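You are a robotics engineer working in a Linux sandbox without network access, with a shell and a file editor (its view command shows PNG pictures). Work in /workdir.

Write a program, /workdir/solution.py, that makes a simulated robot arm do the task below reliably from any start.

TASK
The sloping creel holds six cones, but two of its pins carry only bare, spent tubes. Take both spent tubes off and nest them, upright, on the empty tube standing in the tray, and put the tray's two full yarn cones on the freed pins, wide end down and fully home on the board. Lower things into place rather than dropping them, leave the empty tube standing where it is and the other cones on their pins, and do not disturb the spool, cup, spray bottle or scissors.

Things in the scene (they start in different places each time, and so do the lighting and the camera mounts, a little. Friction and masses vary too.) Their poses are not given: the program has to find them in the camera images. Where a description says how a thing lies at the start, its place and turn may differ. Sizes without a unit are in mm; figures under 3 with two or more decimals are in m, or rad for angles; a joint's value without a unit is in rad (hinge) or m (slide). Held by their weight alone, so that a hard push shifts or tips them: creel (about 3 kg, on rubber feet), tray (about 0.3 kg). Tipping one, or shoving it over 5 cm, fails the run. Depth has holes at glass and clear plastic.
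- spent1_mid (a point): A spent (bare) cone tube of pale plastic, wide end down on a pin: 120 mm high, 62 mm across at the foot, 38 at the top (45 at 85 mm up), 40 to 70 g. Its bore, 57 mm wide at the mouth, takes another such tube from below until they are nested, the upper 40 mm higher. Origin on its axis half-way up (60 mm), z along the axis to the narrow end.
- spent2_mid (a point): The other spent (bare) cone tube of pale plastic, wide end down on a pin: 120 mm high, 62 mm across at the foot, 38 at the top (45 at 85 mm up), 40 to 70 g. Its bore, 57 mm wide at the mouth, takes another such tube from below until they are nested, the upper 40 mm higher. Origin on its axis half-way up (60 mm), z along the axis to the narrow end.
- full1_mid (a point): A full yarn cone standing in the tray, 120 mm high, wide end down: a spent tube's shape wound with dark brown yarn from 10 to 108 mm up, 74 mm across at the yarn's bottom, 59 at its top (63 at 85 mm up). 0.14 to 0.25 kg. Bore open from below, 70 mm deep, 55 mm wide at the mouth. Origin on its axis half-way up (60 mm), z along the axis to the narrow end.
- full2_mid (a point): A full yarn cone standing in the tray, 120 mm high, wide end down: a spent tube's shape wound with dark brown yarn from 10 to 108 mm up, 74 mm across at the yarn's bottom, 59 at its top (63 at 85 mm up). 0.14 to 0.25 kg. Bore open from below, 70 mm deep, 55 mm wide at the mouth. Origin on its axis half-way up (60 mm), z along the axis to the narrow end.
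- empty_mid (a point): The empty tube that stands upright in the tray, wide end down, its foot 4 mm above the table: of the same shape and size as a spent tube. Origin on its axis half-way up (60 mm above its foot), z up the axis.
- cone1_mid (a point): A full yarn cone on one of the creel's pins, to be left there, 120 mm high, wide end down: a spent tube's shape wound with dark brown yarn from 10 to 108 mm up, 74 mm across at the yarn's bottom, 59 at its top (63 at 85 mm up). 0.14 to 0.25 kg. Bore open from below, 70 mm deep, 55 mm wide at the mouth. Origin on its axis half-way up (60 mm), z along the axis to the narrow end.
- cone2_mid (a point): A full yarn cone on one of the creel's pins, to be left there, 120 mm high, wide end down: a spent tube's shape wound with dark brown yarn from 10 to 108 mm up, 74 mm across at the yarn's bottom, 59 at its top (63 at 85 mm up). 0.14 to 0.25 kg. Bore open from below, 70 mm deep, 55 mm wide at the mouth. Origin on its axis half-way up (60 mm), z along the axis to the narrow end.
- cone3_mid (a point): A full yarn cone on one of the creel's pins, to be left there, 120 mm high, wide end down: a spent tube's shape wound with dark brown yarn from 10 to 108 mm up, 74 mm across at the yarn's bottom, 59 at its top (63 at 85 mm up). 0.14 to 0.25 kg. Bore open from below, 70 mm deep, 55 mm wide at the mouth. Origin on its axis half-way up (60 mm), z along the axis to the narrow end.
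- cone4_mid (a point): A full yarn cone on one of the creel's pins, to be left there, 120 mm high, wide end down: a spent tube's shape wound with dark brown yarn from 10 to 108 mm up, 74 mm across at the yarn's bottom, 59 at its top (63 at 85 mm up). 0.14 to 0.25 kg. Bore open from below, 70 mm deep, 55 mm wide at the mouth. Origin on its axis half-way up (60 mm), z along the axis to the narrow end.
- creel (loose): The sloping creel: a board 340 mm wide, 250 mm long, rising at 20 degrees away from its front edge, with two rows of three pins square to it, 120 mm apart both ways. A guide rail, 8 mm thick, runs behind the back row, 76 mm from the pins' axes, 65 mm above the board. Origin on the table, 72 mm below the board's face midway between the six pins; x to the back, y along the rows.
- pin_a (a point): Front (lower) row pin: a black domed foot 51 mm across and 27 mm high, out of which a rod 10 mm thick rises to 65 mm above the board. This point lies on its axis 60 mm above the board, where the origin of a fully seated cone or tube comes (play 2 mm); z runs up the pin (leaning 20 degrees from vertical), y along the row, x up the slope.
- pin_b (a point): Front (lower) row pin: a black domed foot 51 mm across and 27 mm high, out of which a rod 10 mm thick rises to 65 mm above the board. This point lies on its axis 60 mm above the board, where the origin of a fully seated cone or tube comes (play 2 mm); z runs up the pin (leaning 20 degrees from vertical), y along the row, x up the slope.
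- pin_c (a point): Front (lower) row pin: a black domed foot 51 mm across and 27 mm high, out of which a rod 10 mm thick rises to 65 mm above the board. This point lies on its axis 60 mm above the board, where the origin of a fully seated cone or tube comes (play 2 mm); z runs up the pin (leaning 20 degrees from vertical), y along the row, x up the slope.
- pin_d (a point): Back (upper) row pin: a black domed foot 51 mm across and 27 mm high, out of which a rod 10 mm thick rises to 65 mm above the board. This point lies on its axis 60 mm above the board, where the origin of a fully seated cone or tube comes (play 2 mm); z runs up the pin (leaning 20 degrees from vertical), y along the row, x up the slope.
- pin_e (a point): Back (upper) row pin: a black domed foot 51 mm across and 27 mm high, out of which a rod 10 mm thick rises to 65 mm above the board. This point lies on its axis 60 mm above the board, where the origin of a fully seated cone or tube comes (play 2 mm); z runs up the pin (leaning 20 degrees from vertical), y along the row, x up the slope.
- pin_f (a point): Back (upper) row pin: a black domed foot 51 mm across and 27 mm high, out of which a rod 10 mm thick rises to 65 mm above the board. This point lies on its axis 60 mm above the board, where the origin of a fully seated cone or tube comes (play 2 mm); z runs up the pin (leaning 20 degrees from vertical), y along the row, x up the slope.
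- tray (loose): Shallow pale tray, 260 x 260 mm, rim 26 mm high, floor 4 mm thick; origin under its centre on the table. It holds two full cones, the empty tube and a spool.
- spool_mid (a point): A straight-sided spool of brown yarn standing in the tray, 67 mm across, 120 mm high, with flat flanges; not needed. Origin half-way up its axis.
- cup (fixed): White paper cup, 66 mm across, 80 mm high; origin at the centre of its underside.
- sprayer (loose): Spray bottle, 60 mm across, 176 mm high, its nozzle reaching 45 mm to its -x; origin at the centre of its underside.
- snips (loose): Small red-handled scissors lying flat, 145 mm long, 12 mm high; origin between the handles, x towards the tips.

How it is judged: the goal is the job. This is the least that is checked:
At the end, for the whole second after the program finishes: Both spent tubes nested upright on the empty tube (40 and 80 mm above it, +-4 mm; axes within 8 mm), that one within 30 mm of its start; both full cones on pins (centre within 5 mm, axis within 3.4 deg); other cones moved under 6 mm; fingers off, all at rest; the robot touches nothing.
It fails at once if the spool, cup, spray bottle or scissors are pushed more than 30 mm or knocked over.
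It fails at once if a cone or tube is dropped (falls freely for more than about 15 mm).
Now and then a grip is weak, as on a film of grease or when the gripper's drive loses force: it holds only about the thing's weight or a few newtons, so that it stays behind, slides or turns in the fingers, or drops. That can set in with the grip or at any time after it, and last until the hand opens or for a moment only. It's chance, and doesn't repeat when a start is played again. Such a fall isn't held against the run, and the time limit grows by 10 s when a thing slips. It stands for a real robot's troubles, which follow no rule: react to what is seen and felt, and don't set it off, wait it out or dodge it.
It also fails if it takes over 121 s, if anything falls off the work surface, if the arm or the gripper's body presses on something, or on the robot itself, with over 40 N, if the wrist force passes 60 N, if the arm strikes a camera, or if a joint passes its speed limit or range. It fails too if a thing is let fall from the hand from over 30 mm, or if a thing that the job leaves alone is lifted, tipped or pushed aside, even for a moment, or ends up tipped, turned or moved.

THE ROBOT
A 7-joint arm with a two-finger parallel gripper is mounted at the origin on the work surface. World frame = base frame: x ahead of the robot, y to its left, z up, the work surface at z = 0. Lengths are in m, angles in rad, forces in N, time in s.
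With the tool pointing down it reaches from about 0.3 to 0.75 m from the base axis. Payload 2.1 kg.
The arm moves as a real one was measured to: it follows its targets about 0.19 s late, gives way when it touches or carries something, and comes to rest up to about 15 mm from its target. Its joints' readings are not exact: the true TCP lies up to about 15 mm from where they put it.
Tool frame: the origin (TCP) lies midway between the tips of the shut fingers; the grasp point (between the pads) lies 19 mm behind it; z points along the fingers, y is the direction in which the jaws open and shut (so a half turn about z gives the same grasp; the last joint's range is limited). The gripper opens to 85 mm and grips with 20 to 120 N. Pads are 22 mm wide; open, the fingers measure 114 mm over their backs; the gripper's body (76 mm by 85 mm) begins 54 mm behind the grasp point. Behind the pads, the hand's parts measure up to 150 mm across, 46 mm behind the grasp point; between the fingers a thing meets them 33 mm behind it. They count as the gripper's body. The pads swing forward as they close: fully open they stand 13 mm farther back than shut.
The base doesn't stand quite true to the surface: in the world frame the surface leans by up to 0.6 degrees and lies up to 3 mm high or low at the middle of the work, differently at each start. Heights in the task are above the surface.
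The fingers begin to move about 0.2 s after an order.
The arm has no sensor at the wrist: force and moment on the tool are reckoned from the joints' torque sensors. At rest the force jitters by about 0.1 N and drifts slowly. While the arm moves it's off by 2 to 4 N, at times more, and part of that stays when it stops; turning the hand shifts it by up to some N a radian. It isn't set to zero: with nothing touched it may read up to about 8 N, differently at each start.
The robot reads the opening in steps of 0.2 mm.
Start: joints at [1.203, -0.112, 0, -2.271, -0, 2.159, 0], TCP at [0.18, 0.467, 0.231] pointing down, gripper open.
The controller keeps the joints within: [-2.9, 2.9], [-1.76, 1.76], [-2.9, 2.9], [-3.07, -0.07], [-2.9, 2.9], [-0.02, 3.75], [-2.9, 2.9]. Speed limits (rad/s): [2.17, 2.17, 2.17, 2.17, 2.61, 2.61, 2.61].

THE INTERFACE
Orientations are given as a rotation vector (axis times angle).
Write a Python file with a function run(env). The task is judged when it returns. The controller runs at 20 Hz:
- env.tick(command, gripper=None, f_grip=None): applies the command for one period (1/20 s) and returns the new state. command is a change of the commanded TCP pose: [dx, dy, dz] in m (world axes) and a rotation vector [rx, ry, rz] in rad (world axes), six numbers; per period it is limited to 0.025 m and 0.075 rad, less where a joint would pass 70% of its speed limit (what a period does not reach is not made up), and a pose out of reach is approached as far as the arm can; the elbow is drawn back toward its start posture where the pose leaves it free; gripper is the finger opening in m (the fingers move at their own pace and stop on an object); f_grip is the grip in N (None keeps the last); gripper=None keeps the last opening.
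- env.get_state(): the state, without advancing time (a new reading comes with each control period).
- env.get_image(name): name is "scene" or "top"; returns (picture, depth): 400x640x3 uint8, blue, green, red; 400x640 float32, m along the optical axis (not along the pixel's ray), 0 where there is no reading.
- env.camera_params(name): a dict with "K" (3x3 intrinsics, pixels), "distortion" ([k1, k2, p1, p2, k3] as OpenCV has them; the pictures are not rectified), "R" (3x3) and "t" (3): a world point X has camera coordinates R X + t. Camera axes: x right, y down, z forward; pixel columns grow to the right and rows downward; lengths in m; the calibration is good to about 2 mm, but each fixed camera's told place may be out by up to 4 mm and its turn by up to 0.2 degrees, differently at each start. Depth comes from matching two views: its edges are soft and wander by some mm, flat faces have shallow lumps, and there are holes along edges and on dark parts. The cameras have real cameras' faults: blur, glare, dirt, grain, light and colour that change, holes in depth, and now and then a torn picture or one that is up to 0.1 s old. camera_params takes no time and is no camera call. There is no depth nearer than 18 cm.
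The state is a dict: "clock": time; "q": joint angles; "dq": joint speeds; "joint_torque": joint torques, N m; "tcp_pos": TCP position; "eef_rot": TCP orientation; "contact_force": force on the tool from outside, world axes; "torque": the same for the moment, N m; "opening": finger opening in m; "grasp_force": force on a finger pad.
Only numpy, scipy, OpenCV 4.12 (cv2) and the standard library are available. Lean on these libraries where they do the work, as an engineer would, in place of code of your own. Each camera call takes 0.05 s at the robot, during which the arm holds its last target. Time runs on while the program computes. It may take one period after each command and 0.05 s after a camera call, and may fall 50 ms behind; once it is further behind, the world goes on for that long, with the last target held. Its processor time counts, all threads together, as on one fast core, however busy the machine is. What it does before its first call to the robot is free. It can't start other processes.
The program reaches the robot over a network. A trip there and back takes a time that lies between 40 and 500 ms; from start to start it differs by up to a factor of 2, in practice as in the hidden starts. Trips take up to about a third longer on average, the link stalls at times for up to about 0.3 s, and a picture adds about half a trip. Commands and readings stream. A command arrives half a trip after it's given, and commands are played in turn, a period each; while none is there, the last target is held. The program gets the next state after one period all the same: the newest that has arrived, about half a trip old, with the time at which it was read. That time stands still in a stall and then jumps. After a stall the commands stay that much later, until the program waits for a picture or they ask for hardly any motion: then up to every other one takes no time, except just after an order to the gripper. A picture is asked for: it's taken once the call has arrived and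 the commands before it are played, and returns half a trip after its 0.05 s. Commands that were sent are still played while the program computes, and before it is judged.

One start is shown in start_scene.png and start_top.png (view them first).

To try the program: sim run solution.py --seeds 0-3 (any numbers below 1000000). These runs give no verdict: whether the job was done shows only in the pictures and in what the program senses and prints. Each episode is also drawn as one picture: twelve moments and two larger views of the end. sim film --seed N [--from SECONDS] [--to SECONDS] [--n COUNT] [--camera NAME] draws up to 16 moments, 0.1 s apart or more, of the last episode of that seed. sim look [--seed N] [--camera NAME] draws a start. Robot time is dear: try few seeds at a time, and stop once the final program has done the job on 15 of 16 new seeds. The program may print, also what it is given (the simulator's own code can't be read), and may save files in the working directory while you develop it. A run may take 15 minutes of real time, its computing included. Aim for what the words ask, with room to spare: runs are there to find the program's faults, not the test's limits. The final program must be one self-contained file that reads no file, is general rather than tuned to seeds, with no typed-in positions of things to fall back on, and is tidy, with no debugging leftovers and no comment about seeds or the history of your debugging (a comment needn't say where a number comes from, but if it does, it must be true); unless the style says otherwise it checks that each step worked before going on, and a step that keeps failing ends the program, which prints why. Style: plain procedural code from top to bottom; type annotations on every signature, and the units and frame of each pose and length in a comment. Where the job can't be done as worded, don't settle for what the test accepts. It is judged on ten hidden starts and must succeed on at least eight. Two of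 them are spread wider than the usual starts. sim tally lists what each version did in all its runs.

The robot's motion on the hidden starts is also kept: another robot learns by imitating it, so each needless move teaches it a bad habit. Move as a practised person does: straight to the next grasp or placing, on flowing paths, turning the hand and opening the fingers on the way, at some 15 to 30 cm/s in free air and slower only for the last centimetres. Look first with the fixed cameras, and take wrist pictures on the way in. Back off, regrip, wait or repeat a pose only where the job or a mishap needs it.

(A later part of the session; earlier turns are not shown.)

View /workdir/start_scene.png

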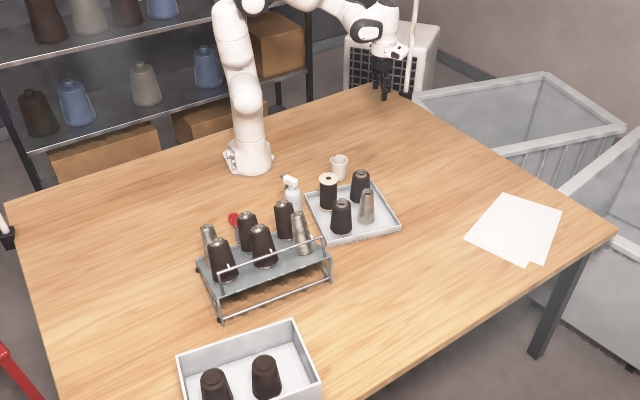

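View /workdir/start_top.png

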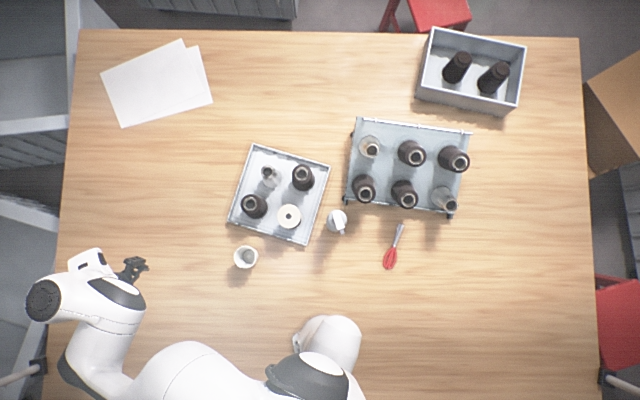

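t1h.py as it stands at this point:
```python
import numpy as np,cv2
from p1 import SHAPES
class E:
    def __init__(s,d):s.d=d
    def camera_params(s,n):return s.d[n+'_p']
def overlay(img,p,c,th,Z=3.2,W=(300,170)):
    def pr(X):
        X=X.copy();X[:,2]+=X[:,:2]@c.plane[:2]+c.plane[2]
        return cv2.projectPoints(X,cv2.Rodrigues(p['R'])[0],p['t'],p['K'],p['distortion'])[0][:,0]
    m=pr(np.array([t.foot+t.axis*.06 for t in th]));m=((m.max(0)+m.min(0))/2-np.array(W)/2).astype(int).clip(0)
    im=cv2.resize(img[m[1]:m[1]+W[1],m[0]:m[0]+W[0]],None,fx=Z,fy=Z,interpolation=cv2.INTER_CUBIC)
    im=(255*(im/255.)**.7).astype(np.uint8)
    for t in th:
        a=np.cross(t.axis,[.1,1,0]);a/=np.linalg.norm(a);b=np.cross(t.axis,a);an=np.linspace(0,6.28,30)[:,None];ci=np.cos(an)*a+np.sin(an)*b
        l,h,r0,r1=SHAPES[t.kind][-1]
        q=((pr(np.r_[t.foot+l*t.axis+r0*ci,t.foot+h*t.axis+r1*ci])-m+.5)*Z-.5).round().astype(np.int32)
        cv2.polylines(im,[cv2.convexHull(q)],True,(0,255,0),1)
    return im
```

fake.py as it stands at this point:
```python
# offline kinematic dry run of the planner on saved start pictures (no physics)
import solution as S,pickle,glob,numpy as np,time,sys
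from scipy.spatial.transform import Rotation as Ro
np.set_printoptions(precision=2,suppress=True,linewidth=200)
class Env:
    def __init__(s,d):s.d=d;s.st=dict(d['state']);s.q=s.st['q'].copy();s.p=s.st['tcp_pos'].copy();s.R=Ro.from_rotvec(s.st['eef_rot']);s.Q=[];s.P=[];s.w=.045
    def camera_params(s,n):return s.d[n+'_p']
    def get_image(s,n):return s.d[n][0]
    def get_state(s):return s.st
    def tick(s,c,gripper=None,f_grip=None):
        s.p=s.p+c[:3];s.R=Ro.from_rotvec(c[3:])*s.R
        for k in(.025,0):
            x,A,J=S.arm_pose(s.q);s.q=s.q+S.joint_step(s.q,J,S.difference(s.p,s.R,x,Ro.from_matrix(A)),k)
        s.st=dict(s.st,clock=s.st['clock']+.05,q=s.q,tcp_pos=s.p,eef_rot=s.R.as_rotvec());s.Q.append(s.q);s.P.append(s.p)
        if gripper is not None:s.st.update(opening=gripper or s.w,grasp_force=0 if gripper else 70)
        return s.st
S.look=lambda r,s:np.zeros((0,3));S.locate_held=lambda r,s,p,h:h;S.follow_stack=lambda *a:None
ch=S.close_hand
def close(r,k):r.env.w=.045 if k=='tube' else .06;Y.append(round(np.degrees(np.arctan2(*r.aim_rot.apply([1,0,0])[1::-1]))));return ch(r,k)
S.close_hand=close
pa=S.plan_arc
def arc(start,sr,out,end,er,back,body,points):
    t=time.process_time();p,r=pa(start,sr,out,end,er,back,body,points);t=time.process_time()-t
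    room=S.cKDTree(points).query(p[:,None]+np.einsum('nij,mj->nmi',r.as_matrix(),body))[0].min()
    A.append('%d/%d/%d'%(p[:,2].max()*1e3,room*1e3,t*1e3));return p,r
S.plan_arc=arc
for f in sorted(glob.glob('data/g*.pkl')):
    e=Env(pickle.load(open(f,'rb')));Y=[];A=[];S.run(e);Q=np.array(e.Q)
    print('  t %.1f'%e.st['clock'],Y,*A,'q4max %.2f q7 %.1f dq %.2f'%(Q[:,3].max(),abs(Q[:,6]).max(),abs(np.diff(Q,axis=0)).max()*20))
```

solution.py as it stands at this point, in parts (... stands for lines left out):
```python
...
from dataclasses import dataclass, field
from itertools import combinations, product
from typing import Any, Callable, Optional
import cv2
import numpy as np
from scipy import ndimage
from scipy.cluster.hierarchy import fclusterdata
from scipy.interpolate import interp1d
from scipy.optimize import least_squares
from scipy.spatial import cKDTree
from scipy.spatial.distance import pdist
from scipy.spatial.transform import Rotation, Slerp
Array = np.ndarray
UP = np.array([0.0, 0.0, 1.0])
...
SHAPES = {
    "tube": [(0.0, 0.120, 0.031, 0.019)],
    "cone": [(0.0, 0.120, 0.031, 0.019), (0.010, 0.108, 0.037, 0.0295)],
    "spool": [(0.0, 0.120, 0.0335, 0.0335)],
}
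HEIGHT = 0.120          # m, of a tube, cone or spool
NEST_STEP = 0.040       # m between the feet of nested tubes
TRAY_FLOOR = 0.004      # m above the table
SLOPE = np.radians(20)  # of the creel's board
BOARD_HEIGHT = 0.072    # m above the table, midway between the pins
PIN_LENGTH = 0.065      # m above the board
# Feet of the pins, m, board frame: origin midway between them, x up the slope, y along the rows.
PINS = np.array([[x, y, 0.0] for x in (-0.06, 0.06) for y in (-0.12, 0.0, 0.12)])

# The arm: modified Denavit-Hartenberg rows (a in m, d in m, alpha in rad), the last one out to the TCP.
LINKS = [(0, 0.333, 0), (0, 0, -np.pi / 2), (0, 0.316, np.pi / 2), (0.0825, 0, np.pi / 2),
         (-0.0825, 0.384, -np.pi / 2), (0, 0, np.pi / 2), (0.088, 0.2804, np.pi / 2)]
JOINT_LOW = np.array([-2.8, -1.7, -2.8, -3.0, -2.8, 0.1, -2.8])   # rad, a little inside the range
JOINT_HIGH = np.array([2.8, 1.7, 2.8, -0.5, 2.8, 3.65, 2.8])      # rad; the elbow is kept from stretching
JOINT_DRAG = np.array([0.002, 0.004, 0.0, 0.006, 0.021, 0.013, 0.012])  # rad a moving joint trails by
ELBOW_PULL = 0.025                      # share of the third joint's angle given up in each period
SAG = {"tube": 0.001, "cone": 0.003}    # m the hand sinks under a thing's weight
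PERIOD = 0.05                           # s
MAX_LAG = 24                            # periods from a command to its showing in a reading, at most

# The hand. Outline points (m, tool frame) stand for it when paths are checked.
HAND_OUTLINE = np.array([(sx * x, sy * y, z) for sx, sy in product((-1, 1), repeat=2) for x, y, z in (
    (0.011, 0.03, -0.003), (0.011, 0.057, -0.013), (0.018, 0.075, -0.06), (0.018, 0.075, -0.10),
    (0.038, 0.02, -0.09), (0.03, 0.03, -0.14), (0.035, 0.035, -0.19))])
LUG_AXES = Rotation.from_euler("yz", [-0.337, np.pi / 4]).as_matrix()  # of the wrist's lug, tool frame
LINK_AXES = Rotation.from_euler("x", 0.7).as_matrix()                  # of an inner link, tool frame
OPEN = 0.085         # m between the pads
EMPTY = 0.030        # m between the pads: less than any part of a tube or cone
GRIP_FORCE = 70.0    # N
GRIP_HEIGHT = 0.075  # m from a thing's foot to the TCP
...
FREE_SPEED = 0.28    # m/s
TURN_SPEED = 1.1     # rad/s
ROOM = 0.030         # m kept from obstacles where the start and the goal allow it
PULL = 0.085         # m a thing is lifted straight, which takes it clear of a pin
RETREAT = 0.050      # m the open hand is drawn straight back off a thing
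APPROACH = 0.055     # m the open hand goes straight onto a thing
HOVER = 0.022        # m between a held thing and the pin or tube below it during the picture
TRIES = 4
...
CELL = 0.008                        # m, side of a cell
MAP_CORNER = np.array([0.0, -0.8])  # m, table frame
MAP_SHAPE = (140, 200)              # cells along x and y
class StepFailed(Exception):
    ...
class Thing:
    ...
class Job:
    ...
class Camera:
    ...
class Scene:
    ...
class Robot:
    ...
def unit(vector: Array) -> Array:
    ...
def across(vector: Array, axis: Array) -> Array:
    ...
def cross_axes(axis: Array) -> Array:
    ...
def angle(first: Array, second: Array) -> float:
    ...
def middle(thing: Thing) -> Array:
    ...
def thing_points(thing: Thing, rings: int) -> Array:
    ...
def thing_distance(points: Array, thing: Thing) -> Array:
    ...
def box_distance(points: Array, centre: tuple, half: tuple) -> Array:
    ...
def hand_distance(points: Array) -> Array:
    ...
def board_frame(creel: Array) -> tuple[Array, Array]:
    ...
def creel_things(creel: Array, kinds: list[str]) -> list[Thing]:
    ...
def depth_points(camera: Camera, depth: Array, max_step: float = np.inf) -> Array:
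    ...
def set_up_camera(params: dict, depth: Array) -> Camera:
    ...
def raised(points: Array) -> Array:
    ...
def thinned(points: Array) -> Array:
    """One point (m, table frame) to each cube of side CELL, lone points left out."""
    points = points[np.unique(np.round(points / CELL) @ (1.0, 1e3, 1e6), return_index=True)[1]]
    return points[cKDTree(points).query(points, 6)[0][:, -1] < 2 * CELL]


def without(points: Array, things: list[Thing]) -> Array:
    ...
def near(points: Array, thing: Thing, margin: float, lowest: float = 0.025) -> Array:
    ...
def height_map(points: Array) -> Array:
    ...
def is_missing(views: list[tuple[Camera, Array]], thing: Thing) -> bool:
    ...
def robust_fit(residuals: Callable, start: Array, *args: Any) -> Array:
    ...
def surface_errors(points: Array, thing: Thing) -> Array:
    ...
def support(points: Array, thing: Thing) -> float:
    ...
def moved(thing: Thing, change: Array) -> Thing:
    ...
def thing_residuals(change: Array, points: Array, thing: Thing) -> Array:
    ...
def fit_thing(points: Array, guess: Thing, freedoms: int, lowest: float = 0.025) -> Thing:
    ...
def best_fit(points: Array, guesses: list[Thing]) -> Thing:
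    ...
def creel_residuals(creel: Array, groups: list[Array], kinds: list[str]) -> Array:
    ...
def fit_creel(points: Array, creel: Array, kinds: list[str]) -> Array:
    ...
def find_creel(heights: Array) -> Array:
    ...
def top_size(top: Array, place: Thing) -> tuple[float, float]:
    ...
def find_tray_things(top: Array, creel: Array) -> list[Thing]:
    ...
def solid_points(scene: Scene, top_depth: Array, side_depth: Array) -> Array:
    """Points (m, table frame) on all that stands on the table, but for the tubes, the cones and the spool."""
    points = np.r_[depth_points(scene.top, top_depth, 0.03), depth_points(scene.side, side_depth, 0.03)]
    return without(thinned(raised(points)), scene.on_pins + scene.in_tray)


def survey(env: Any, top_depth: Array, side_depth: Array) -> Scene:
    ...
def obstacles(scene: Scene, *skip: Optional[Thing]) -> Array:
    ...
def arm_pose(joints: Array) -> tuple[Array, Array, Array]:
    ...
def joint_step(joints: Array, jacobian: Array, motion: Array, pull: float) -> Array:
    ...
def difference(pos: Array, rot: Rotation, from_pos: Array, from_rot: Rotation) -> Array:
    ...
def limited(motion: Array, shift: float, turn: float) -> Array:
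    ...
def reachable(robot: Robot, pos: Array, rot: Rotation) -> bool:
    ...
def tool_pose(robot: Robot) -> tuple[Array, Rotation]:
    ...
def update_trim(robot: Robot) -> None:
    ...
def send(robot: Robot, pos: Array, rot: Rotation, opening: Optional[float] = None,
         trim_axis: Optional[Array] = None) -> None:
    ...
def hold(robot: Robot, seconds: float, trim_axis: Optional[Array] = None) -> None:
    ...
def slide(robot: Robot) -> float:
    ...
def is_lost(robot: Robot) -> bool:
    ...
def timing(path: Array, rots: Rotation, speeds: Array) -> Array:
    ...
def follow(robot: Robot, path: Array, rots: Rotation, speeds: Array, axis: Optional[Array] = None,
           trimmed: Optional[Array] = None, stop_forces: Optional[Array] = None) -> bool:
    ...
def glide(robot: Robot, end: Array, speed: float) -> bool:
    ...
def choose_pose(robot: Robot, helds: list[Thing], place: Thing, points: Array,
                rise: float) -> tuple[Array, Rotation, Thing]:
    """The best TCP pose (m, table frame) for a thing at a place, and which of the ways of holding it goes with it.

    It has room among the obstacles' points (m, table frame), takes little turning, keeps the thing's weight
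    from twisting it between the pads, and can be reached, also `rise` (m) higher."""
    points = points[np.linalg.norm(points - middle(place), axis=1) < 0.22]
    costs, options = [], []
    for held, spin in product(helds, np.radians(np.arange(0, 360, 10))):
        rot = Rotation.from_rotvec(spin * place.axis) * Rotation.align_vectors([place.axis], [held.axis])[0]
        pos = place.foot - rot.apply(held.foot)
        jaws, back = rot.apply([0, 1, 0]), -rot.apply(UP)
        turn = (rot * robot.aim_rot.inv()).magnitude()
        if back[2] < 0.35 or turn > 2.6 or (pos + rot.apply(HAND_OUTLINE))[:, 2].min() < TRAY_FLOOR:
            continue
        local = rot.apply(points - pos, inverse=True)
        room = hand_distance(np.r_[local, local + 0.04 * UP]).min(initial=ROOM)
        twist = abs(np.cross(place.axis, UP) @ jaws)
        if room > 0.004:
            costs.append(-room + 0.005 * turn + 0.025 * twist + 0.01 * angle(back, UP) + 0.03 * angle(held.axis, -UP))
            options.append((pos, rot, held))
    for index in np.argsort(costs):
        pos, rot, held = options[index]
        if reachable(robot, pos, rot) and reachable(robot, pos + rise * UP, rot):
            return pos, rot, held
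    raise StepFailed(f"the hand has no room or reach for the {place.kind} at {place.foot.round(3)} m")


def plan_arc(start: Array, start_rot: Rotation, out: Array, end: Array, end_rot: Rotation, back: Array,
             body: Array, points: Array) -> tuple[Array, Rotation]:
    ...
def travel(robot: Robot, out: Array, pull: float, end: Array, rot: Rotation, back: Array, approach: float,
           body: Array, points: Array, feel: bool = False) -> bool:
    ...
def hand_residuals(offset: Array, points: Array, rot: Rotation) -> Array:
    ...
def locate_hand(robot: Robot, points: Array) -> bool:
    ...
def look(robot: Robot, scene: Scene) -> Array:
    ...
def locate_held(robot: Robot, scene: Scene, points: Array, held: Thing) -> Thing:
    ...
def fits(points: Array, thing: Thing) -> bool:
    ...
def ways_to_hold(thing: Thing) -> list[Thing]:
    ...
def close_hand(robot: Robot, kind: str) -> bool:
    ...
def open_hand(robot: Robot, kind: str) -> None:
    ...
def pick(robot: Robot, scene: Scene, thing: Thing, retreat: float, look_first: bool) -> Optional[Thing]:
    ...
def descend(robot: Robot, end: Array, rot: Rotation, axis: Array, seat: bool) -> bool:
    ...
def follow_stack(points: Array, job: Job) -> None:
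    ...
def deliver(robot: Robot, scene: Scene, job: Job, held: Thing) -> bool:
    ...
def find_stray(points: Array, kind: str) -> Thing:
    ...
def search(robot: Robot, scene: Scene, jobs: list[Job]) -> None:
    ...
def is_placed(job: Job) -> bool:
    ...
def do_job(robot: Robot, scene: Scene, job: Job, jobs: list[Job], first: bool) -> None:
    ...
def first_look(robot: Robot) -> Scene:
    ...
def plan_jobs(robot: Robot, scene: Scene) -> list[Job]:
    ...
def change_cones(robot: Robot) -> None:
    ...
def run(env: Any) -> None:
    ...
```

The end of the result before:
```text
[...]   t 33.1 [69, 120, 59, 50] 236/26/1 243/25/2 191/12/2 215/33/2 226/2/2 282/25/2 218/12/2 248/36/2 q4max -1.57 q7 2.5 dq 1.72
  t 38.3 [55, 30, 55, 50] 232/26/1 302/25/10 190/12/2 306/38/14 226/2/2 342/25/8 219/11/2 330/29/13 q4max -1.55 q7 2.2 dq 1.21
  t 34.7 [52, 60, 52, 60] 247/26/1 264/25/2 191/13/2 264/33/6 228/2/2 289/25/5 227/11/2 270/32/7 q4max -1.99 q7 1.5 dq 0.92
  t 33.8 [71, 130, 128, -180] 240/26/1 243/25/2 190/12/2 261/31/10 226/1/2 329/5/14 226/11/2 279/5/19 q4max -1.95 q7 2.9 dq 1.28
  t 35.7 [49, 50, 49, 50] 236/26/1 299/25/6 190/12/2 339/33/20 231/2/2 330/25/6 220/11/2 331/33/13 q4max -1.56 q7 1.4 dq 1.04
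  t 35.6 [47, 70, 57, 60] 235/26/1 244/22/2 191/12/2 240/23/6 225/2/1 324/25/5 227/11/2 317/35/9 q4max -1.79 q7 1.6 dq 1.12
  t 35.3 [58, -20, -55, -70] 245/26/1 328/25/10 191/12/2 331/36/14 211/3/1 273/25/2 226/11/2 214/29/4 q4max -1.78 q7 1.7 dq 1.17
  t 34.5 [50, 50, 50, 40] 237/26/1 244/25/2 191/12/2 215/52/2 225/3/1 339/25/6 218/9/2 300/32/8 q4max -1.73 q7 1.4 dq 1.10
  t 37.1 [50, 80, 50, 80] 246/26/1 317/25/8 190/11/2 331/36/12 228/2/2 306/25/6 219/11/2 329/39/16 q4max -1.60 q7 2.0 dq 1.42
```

```bash
cd /workdir; python3 - <<'E'
s=open('solution.py').read()
s=s.replace("(0.011, 0.03, -0.003), (0.011, 0.057, -0.013)","(0.011, 0.043, -0.013), (0.011, 0.057, -0.013)")
s=s.replace("""        if room > 0.004:
            costs.append(-room + 0.005 * turn + 0.025 * twist + 0.01 * angle(back, UP) + 0.03 * angle(held.axis, -UP))
""","""        wrist = angle(rot.apply([1, 0, 0]), unit(across(pos, back)))  # rad, roughly the last joint's angle
        if room > 0.004:
            costs.append(-room + 0.005 * turn + 0.025 * twist + 0.015 * max(0.0, wrist - 1.8)
                         + 0.01 * angle(back, UP) + 0.03 * angle(held.axis, -UP))
""")
s=s.replace("0.1, -2.8])","0.1, -2.7])").replace("3.65, 2.8])","3.65, 2.7])")
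open('solution.py','w').write(s)
s=open('fake.py').read()
s=s.replace(".max()*20))",".max()*20),np.unravel_index(abs(np.diff(Q,axis=0)).argmax(),(len(Q)-1,7))[1],Q[abs(np.diff(Q,axis=0)).max(1).argmax()])")
open('fake.py','w').write(s)
E
OMP_NUM_THREADS=1 python3 fake.py | grep -v ^Done
```

```text
  t 38.9 [74, 70, 64, 60] 232/41/2 317/25/10 173/25/1 329/42/17 225/14/1 329/25/6 237/26/3 330/31/10 q4max -1.38 q7 2.5 dq 1.27 2 [ 0.79 -0.52 -1.5  -2.47 -0.49  2.59 -1.61]
  t 35.2 [39, -50, -54, -50] 234/41/2 242/25/2 187/25/2 216/25/2 226/14/1 339/25/7 238/25/3 317/30/12 q4max -2.12 q7 1.5 dq 1.28 6 [-0.32 -0.13 -0.08 -2.47 -0.01  2.34  0.32]
  t 38.1 [75, 130, 56, 50] 229/41/2 289/25/8 187/25/2 290/35/13 225/14/2 339/25/6 209/25/2 395/30/22 q4max -1.89 q7 2.4 dq 1.77 2 [ 0.96 -0.38 -1.57 -2.43 -0.41  2.66 -1.61]
  t 35.4 [50, 50, 50, 10] 234/41/1 289/25/6 187/24/2 306/32/12 226/14/1 309/25/4 227/25/3 349/40/19 q4max -2.00 q7 1.4 dq 0.87 3 [-0.13 -0.01 -0.27 -2.28 -0.01  2.26 -1.27]
  t 33.7 [54, 50, 54, 50] 236/41/1 243/25/2 187/25/2 216/41/2 226/14/1 323/25/5 237/25/3 317/28/10 q4max -2.14 q7 1.3 dq 0.90 1 [ 0.36 -0.35 -0.41 -2.86 -0.43  2.84 -0.58]
  t 36.2 [50, 20, 50, 50] 234/41/1 243/25/2 187/25/2 240/31/6 226/14/1 329/25/7 237/25/3 317/36/11 q4max -1.47 q7 1.5 dq 1.10 3 [-0.29  0.37 -0.08 -1.68  0.04  2.09 -0.78]
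  t 34.6 [87, 60, 87, 30] 235/42/1 243/25/2 187/25/2 261/36/11 226/16/1 282/25/2 227/26/2 325/29/10 q4max -1.72 q7 1.8 dq 1.42 6 [-0.46  0.04 -0.06 -2.13 -0.03  2.17 -1.3 ]
  t 37.0 [83, 60, 54, 50] 237/41/2 284/25/6 187/26/2 339/29/18 226/15/1 309/25/4 226/25/2 317/37/11 q4max -2.02 q7 2.3 dq 2.99 2 [ 1.2  -0.02 -1.55 -2.48  0.25  2.81 -2.02]
  t 38.0 [49, -30, -64, 20] 240/41/1 316/25/9 187/25/2 328/31/16 226/16/1 282/25/2 255/26/3 250/29/2 q4max -1.80 q7 2.4 dq 1.22 6 [ 0.14 -0.17  0.6  -2.27 -0.19  2.34  1.87]
  t 35.9 [88, 70, 59, 70] 239/37/2 300/25/7 173/26/2 310/30/15 226/16/1 324/25/5 202/24/2 349/17/14 q4max -1.63 q7 2.4 dq 1.71 0 [ 0.93 -0.21 -1.35 -2.64 -0.17  2.87 -1.82]
  t 36.4 [80, 60, 51, 50] 234/41/1 316/25/9 187/25/2 328/31/15 226/15/1 342/25/7 228/25/2 422/20/22 q4max -1.66 q7 1.4 dq 0.84 3 [-0.04  0.26 -0.23 -1.92  0.05  2.16 -1.33]
  t 33.1 [69, 30, 59, 50] 236/41/1 243/25/2 187/25/2 215/33/2 226/15/1 282/25/2 218/26/2 248/36/2 q4max -1.57 q7 1.4 dq 1.26 3 [ 0.33  0.09 -0.62 -2.04  0.09  2.19 -1.17]
  t 38.2 [55, 30, 55, 50] 232/41/1 302/25/10 187/25/2 306/38/14 226/14/1 342/25/8 209/24/2 330/29/13 q4max -1.55 q7 2.2 dq 1.21 0 [ 0.51 -0.4  -1.28 -2.65 -0.44  2.75 -1.35]
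  t 34.7 [52, 60, 52, 60] 247/41/1 264/25/2 174/25/2 264/33/6 212/15/1 289/25/5 238/25/3 270/32/8 q4max -1.99 q7 1.5 dq 0.92 4 [ 0.    0.   -0.22 -2.62  0.22  2.94 -1.32]
  t 35.1 [71, 130, -52, 0] 240/41/1 243/25/2 187/25/2 261/31/9 226/15/1 329/5/14 237/25/3 279/5/19 q4max -1.96 q7 1.9 dq 1.29 6 [ 0.26 -0.08  0.13 -2.29  0.05  2.21  0.61]
  t 35.8 [49, 50, 49, 50] 236/41/1 299/25/6 187/25/2 339/33/20 226/14/1 330/25/6 228/25/2 331/33/12 q4max -1.56 q7 1.4 dq 1.02 4 [ 0.04 -0.07  0.28 -2.69 -0.5   2.88 -0.02]
  t 35.7 [47, 70, 57, 60] 235/41/1 244/22/2 187/25/2 240/23/6 225/14/1 323/25/5 237/26/3 317/35/9 q4max -1.79 q7 1.6 dq 1.12 6 [ 0.02 -0.18 -0.29 -2.53  0.07  2.69 -1.12]
  t 35.5 [58, -20, -55, -70] 245/41/1 328/25/9 187/25/2 331/36/14 211/13/1 273/25/2 237/25/3 214/29/3 q4max -1.77 q7 1.7 dq 1.18 3 [-0.26  0.18 -0.04 -2.01  0.    2.26  0.86]
  t 34.7 [50, 50, 50, 40] 237/41/1 244/25/2 187/24/2 215/52/2 225/13/1 339/25/6 237/25/3 300/32/8 q4max -1.73 q7 1.4 dq 1.10 3 [ 0.4  -0.02 -0.26 -2.18 -0.02  2.24 -0.69]
  t 37.1 [50, 80, 50, 80] 246/41/1 317/25/7 187/24/2 331/36/11 211/14/1 306/25/6 219/25/2 329/40/16 q4max -1.60 q7 2.0 dq 1.44 6 [ 0.43  0.4   0.01 -1.72 -0.01  2.11 -0.62]
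```

```bash
cd /workdir; cat > t6.py <<'E'
import pickle,glob,numpy as np,solution as S,u,cv2
from t1h import E
np.set_printoptions(precision=2,suppress=True,linewidth=200)
d=pickle.load(open(sorted(glob.glob('data/r*.pkl'))[0],'rb'))
print(np.array([np.r_[l['tcp_pos'],l['q']] for l in d['log'][10:130:8]]))
fs=sorted(glob.glob('data/g*.pkl'));o=[]
for i in(14,9):
    d=pickle.load(open(fs[i],'rb'));sc=S.survey(E(d),d['top'][0][1],d['scene'][0][1])
    ax=sc.on_pins[0].axis;y=S.unit(np.cross(ax,S.UP))*-1;y=y if y[1]>0 else -y;A=np.array([np.cross(y,ax),y,ax]);c=np.mean([t.foot for t in sc.on_pins],0)
    P=(sc.solid-c)@A.T*[1,1,-1];P=P[(abs(P[:,1])<.25)];T=(np.vstack([S.thing_points(t,8) for t in sc.on_pins if t.kind=='tube'])-c)@A.T*[1,1,-1]
    o.append(np.hstack([u.scat([P,T],(0,2),((-300,200),(-250,150)),1.8),u.scat([P[P[:,2]<-.02],T],(1,0),((-250,250),(-250,150)),1.8)]))
cv2.imwrite('z.png',np.vstack(o))
E
python3 t6.py
```

View /workdir/z.png

```text
[[ 0.18  0.47  0.23  1.2  -0.11 -0.   -2.27  0.    2.16 -0.  ]
 [ 0.21  0.42  0.23  1.15 -0.19 -0.05 -2.36 -0.02  2.16 -0.04]
 [ 0.27  0.31  0.24  1.02 -0.42 -0.14 -2.56 -0.1   2.16 -0.13]
 [ 0.31  0.21  0.24  0.85 -0.6  -0.23 -2.69 -0.2   2.16 -0.26]
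 [ 0.36  0.1   0.25  0.63 -0.69 -0.35 -2.74 -0.28  2.2  -0.45]
 [ 0.4   0.01  0.25  0.46 -0.68 -0.47 -2.73 -0.31  2.29 -0.65]
 [ 0.44 -0.08  0.25  0.37 -0.56 -0.61 -2.64 -0.3   2.39 -0.84]
 [ 0.48 -0.18  0.25  0.36 -0.33 -0.77 -2.46 -0.06  2.47 -1.13]
 [ 0.53 -0.26  0.24  0.33 -0.06 -0.85 -2.26  0.31  2.48 -1.44]
 [ 0.55 -0.29  0.22  0.08  0.1  -0.62 -2.16  0.43  2.48 -1.53]
 [ 0.55 -0.28  0.22  0.07  0.1  -0.61 -2.16  0.43  2.48 -1.53]
 [ 0.55 -0.29  0.2  -0.02  0.13 -0.52 -2.16  0.46  2.5  -1.57]
 [ 0.56 -0.29  0.18 -0.11  0.19 -0.42 -2.15  0.51  2.54 -1.6 ]
 [ 0.57 -0.29  0.16 -0.19  0.24 -0.33 -2.13  0.52  2.58 -1.62]
 [ 0.57 -0.29  0.16 -0.25  0.24 -0.27 -2.13  0.52  2.59 -1.62]]
```

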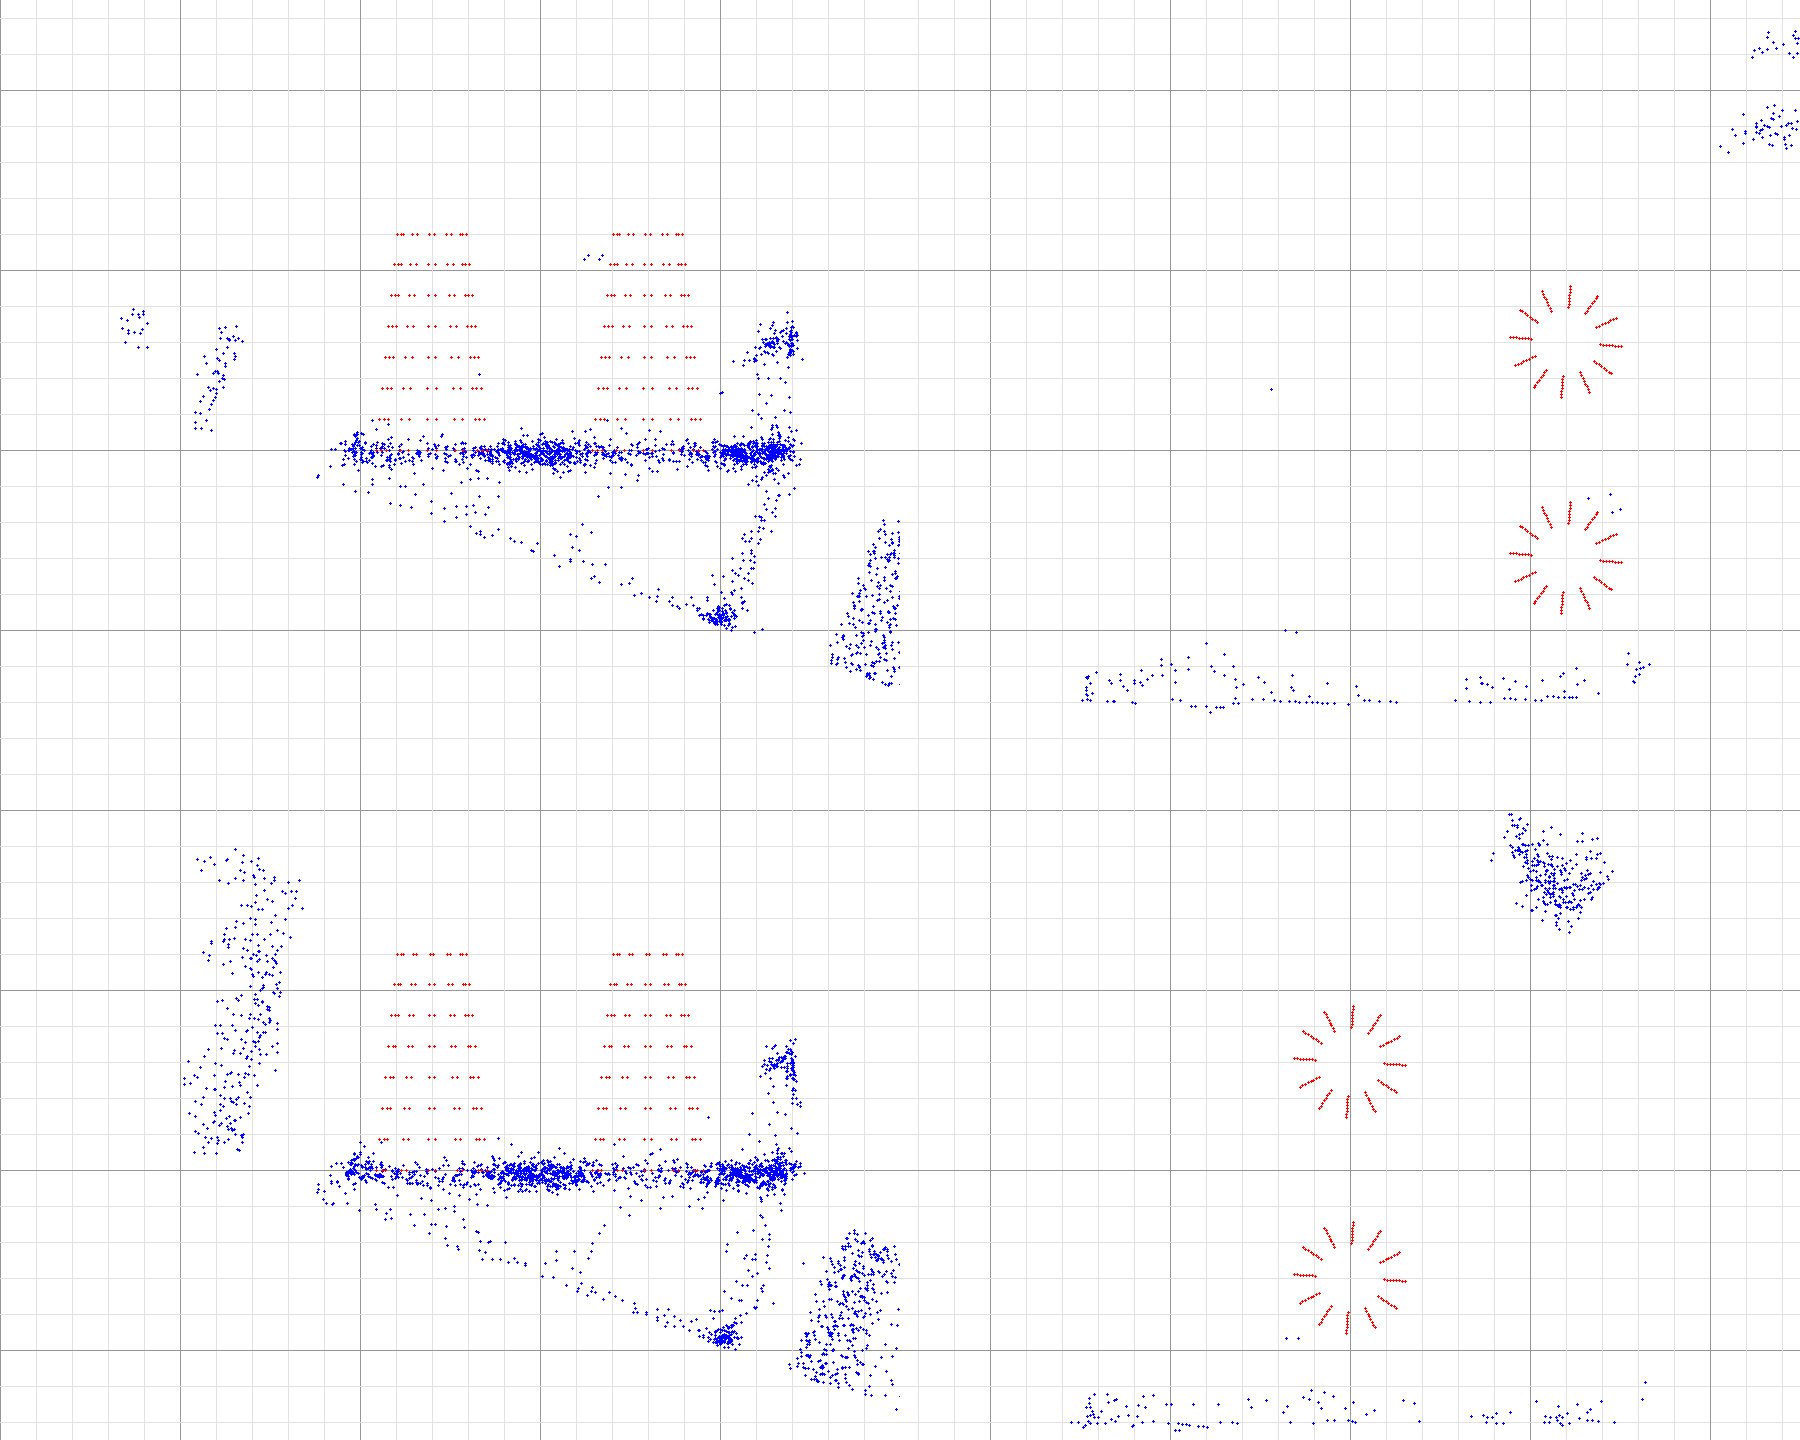

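```bash
cd /workdir; python3 - <<'E'
s=open('solution.py').read()
s=s.replace("return without(thinned(raised(points)), scene.on_pins + scene.in_tray)","return thinned(without(thinned(raised(points)), scene.on_pins + scene.in_tray))")
s=s.replace("query(points, 6)[0]","query(points, 7)[0]").replace("ELBOW_PULL = 0.025 ","ELBOW_PULL = 0.04  ")
open('solution.py','w').write(s)
E
OMP_NUM_THREADS=1 python3 fake.py | grep -v ^Done | cut -c1-140; cat solution.py tail.py > dev.py; sim run dev.py --seeds 2-5
```

```text
  t 38.9 [74, 70, 64, 60] 232/41/2 317/25/10 173/25/1 329/42/16 226/14/1 329/25/6 238/26/3 330/31/11 q4max -1.38 q7 2.5 dq 1.27 2 [ 0.79 -0.
  t 35.2 [49, -50, -64, -60] 234/41/1 242/25/2 187/25/2 216/35/2 226/15/1 339/25/7 238/26/3 317/30/14 q4max -2.12 q7 1.7 dq 1.28 6 [-0.32 -0
  t 38.1 [75, 130, 56, 50] 229/41/1 289/25/7 187/25/2 290/35/10 226/14/1 339/25/6 209/25/2 395/29/22 q4max -1.89 q7 2.4 dq 1.77 2 [ 0.96 -0.
  t 35.4 [50, 50, 50, 10] 234/41/1 289/25/6 187/24/2 306/32/11 226/14/1 309/25/4 227/25/2 349/40/16 q4max -2.00 q7 1.4 dq 0.87 3 [-0.13 -0.0
  t 33.8 [54, 50, 54, 50] 236/41/1 243/25/2 187/25/2 216/41/2 226/14/1 323/25/5 237/25/3 330/36/12 q4max -2.12 q7 1.3 dq 0.90 1 [ 0.36 -0.35
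  t 36.2 [50, 20, 50, 50] 234/41/1 243/25/2 187/25/2 240/31/6 226/14/1 329/25/7 237/25/3 317/35/11 q4max -1.47 q7 1.5 dq 1.10 3 [-0.29  0.37
  t 34.5 [87, 60, 87, 30] 235/42/1 242/25/2 187/25/2 261/36/11 226/16/1 282/25/2 226/26/2 300/29/9 q4max -1.72 q7 1.8 dq 1.42 6 [-0.46  0.04
  t 37.0 [83, 60, 54, 50] 237/41/2 284/25/6 187/26/2 339/30/19 226/15/1 309/25/4 227/25/2 317/37/11 q4max -2.02 q7 2.3 dq 3.13 4 [ 1.2  -0.0
  t 38.0 [49, -30, -64, 20] 240/41/1 316/25/9 187/25/2 328/31/16 226/16/1 282/25/2 255/26/3 249/29/2 q4max -1.80 q7 2.4 dq 1.24 6 [ 0.13 -0.
  t 35.9 [88, 70, 59, 60] 239/37/2 300/25/6 173/26/1 311/30/14 226/16/1 324/25/7 203/24/2 349/38/18 q4max -1.63 q7 2.4 dq 1.75 0 [ 0.94 -0.2
  t 36.5 [80, 60, 51, 50] 234/41/1 316/25/9 187/25/2 328/31/17 226/15/1 342/25/8 228/25/2 422/20/25 q4max -1.66 q7 1.4 dq 0.84 3 [-0.04  0.2
  t 33.1 [69, 30, 59, 50] 236/41/1 243/25/2 187/25/2 215/33/2 226/15/1 282/25/2 218/26/2 248/40/2 q4max -1.57 q7 1.4 dq 1.26 3 [ 0.33  0.09 
  t 38.2 [55, 30, 55, 50] 232/41/1 289/25/8 186/25/2 306/38/14 226/15/1 342/25/8 210/25/2 330/29/14 q4max -1.55 q7 2.2 dq 1.23 0 [ 0.52 -0.4
  t 34.7 [52, 60, 52, 60] 247/41/1 264/25/2 174/25/1 264/33/5 212/15/1 289/25/5 238/25/3 270/32/9 q4max -1.99 q7 1.5 dq 0.92 4 [ 0.    0.   
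  t 33.7 [90, 130, 62, 40] 240/42/1 242/25/2 186/25/2 261/31/8 226/17/1 282/25/2 201/24/1 264/28/5 q4max -1.95 q7 2.1 dq 1.17 6 [-0.03 -0.33
  t 35.8 [49, 50, 49, 50] 236/41/1 299/25/6 187/25/2 339/33/20 226/14/1 330/25/7 228/25/2 331/33/13 q4max -1.56 q7 1.4 dq 1.01 4 [ 0.04 -0.0
  t 35.7 [57, 70, 57, 60] 235/41/1 243/25/2 187/25/2 240/31/6 225/14/1 324/25/4 238/26/3 317/36/8 q4max -1.79 q7 1.6 dq 1.04 3 [ 0.54  0.14 
  t 35.5 [58, -20, -55, -70] 245/41/1 328/25/10 187/25/2 331/36/15 211/13/1 273/25/2 237/25/3 214/29/3 q4max -1.77 q7 1.7 dq 1.18 3 [-0.26  
  t 34.7 [50, 50, 50, 40] 237/41/1 244/25/2 187/24/2 215/52/2 225/13/1 339/25/5 237/25/3 300/33/7 q4max -1.73 q7 1.4 dq 1.10 3 [ 0.4  -0.02 
  t 37.1 [50, 80, 50, 80] 246/41/1 317/25/9 187/24/1 331/36/13 211/14/1 306/25/6 219/25/2 329/39/14 q4max -1.60 q7 2.0 dq 1.44 6 [ 0.43  0.4
seed 2: ran (50.08 s, 1.13 s of it while the program computed)
  peaks (forces smoothed over 0.04 s; joint_speed as a share of its limit): {'wrist_N': 8.35, 'joint_speed': 0.45}
  printed:
      6.5 grip tube True err [ 0.   0.8 -2.8] w 43.7 f 70 yaw 51
      10.5 held [ 6.6 -7.3 89.7] [  0.7   3.1 -56.9] was [ 0.   0.  77.8] off [ 5.9  5.2 -0.9] w 43.7
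      13.8 seat True err [-1.  -0.8 12.2] over 17.6
      17.5 grip cone True err [ 1.4  3.1 -0.4] w 58.9 f 74 yaw 30
      21.2 held [-1.8 -2.6 75.5] [ -0.  -0. -57.] was [ 0.   0.  75.5] off [1.6 2.6 1.6] w 58.4
      23.8 seat False err [ 4.1 -1.4 -1.9] over 10.4
      27.7 grip tube True err [ 4.9  1.3 -3.7] w 44.0 f 70 yaw 51
      32.0 held [ 3.2 -1.3 78.7] [ -0.  -0. -57.] was [ 0.   0.  78.7] off [6.3 5.3 1.1] w 44.0
      35.0 seat False err [-0.4  0.5  3. ] over 14.9
      39.1 grip cone True err [ 1.9  1.6 -2.4] w 58.6 f 74 yaw 51
      42.9 held [-4.2 -1.  77.4] [ -0.  -0. -57.] was [ 0.   0.  77.4] off [3.2 1.2 0.3] w 58.3
      46.0 seat False err [ 2.5  3.7 -1.5] over 16.6
    Done: both spent tubes are nested and both full cones are on their pins.
    data/r1799224879966.pkl
seed 3: ran (45.46 s, 1.01 s of it while the program computed)
  peaks (forces smoothed over 0.04 s; joint_speed as a share of its limit): {'wrist_N': 8.36, 'joint_speed': 0.33}
  printed:
      6.6 grip tube True err [ 0.7  3.6 -3. ] w 43.6 f 70 yaw 53
      9.6 held [-2.8 -1.1 78.3] [ -0.  -0. -57.] was [ 0.   0.  78.3] off [-2.5  3.   3. ] w 43.6
      12.4 seat False err [ 0.4 -0.2  0.9] over 13.3
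      16.1 grip cone True err [ 0.4 -0.5 -2.2] w 58.9 f 74 yaw 50
      18.8 held [ 4.4 -1.5 77.2] [ -0.  -0. -57.] was [ 0.   0.  77.2] off [-3.5  1.9  5.1] w 58.4
      21.3 seat False err [ 2.   0.6 -1.8] over 10.4
      25.1 grip tube True err [-0.2  4.4 -3.4] w 44.0 f 71 yaw 53
      28.6 held [ 3.2 -2.4 78.4] [ -0.  -0. -57.] was [ 0.   0.  78.4] off [-3.4  0.4  3.3] w 44.0
      31.6 seat False err [2.  0.6 2.6] over 16.8
      35.4 grip cone True err [-0.2  2.3 -2. ] w 59.1 f 74 yaw 50
      38.9 held [ 1.3 -1.3 77. ] [ -0.  -0. -57.] was [ 0.  0. 77.] off [-3.1  4.1  4.2] w 58.9
      41.7 seat False err [ 0.8  0.4 -0.4] over 15.1
    Done: both spent tubes are nested and both full cones are on their pins.
    data/r1799224868594.pkl
seed 4: ran (46.69 s, 0.99 s of it while the program computed)
  peaks (forces smoothed over 0.04 s; joint_speed as a share of its limit): {'wrist_N': 7.86, 'joint_speed': 0.32}
  printed:
      5.9 grip tube True err [ 5.1  2.4 -4.7] w 43.9 f 71 yaw 50
      9.3 held [-1.8 -1.2 80.3] [ -0.  -0. -57.] was [ 0.   0.  80.3] off [-2.9  0.5  2.8] w 43.9
      12.2 seat False err [-1.1  2.5  0.2] over 13.2
      15.7 grip cone True err [-0.6  3.  -1.3] w 59.7 f 74 yaw 50
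      19.6 held [-2.4 -1.6 76.3] [ -0.  -0. -57.] was [ 0.   0.  76.3] off [-7.4 -3.4  3.4] w 59.5
      22.5 seat False err [2.7 2.8 1.1] over 14.7
      26.2 grip tube True err [ 4.9  3.6 -7.4] w 43.6 f 70 yaw 50
      29.4 held [-1.1 -0.7 82.4] [ -0.  -0. -57.] was [ 0.   0.  82.4] off [-3.3 -1.   1.3] w 43.6
      32.0 seat False err [-0.3  1.6  1.3] over 11.0
      35.9 grip cone True err [ 0.4  3.  -0.4] w 59.8 f 75 yaw 10
      39.9 held [-0.7 -2.4 75.4] [ -0.  -0. -57.] was [ 0.   0.  75.4] off [-5.8 -1.4  3. ] w 59.5
      43.0 seat False err [2.8 2.3 0.8] over 17.2
    Done: both spent tubes are nested and both full cones are on their pins.
    data/r1799224863197.pkl
seed 5: ran (61.08 s, 1.3 s of it while the program computed)
  peaks (forces smoothed over 0.04 s; joint_speed as a share of its limit): {'wrist_N': 7.91, 'joint_speed': 0.58}
  printed:
      8.6 grip tube True err [-3.5  4.   2.6] w 46.3 f 71 yaw 76
      12.3 held [ 8.3 -1.1 95.8] [ -3.9   0.2 -56.9] was [ 0.   0.  72.8] off [-5.9  2.9 -0.1] w 46.3
      15.3 seat True err [ 0.7  0.4 12.3] over 17.4
      18.8 grip cone True err [0.4 0.4 1.1] w 59.4 f 75 yaw 140
      22.7 held [-3.5 -1.9 73.9] [ -0.  -0. -57.] was [ 0.   0.  73.9] off [-3.4  3.5  6.2] w 59.1
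      25.4 seat False err [-1.3  3.7 -0.6] over 14.0
      29.0 grip tube True err [ 0.7  4.7 -6.4] w 43.1 f 71 yaw 56
      32.6 held [-4.3 -1.3 81.5] [ -0.  -0. -57.] was [ 0.   0.  81.5] off [-4.9  3.7 -0.7] w 43.1
      35.9 seat False err [2.2 1.  3.2] over 17.3
      39.6 grip cone True err [ 1.6 -0.2 -2.4] w 58.9 f 74 yaw 50
    the cone slipped out of the fingers
      50.5 grip cone True err [ 3.  -0.9  1.8] w 59.7 f 74 yaw 59
      55.0 held [ 2.6 -1.1 73.9] [ -0.  -0. -57.] was [ 0.   0.  73.9] off [-4.5  4.2  6.5] w 59.4
      57.5 seat False err [ 1.5  3.5 -1.8] over 9.3
    Done: both spent tubes are nested and both full cones are on their pins.
    data/r1799224944944.pkl
seed 2 drawn, picture: /workdir/pics/film_28_2.png
seed 3 drawn, picture: /workdir/pics/film_28_3.png
seed 4 drawn, picture: /workdir/pics/film_28_4.png
seed 5 drawn, picture: /workdir/pics/film_28_5.png
4 run
```

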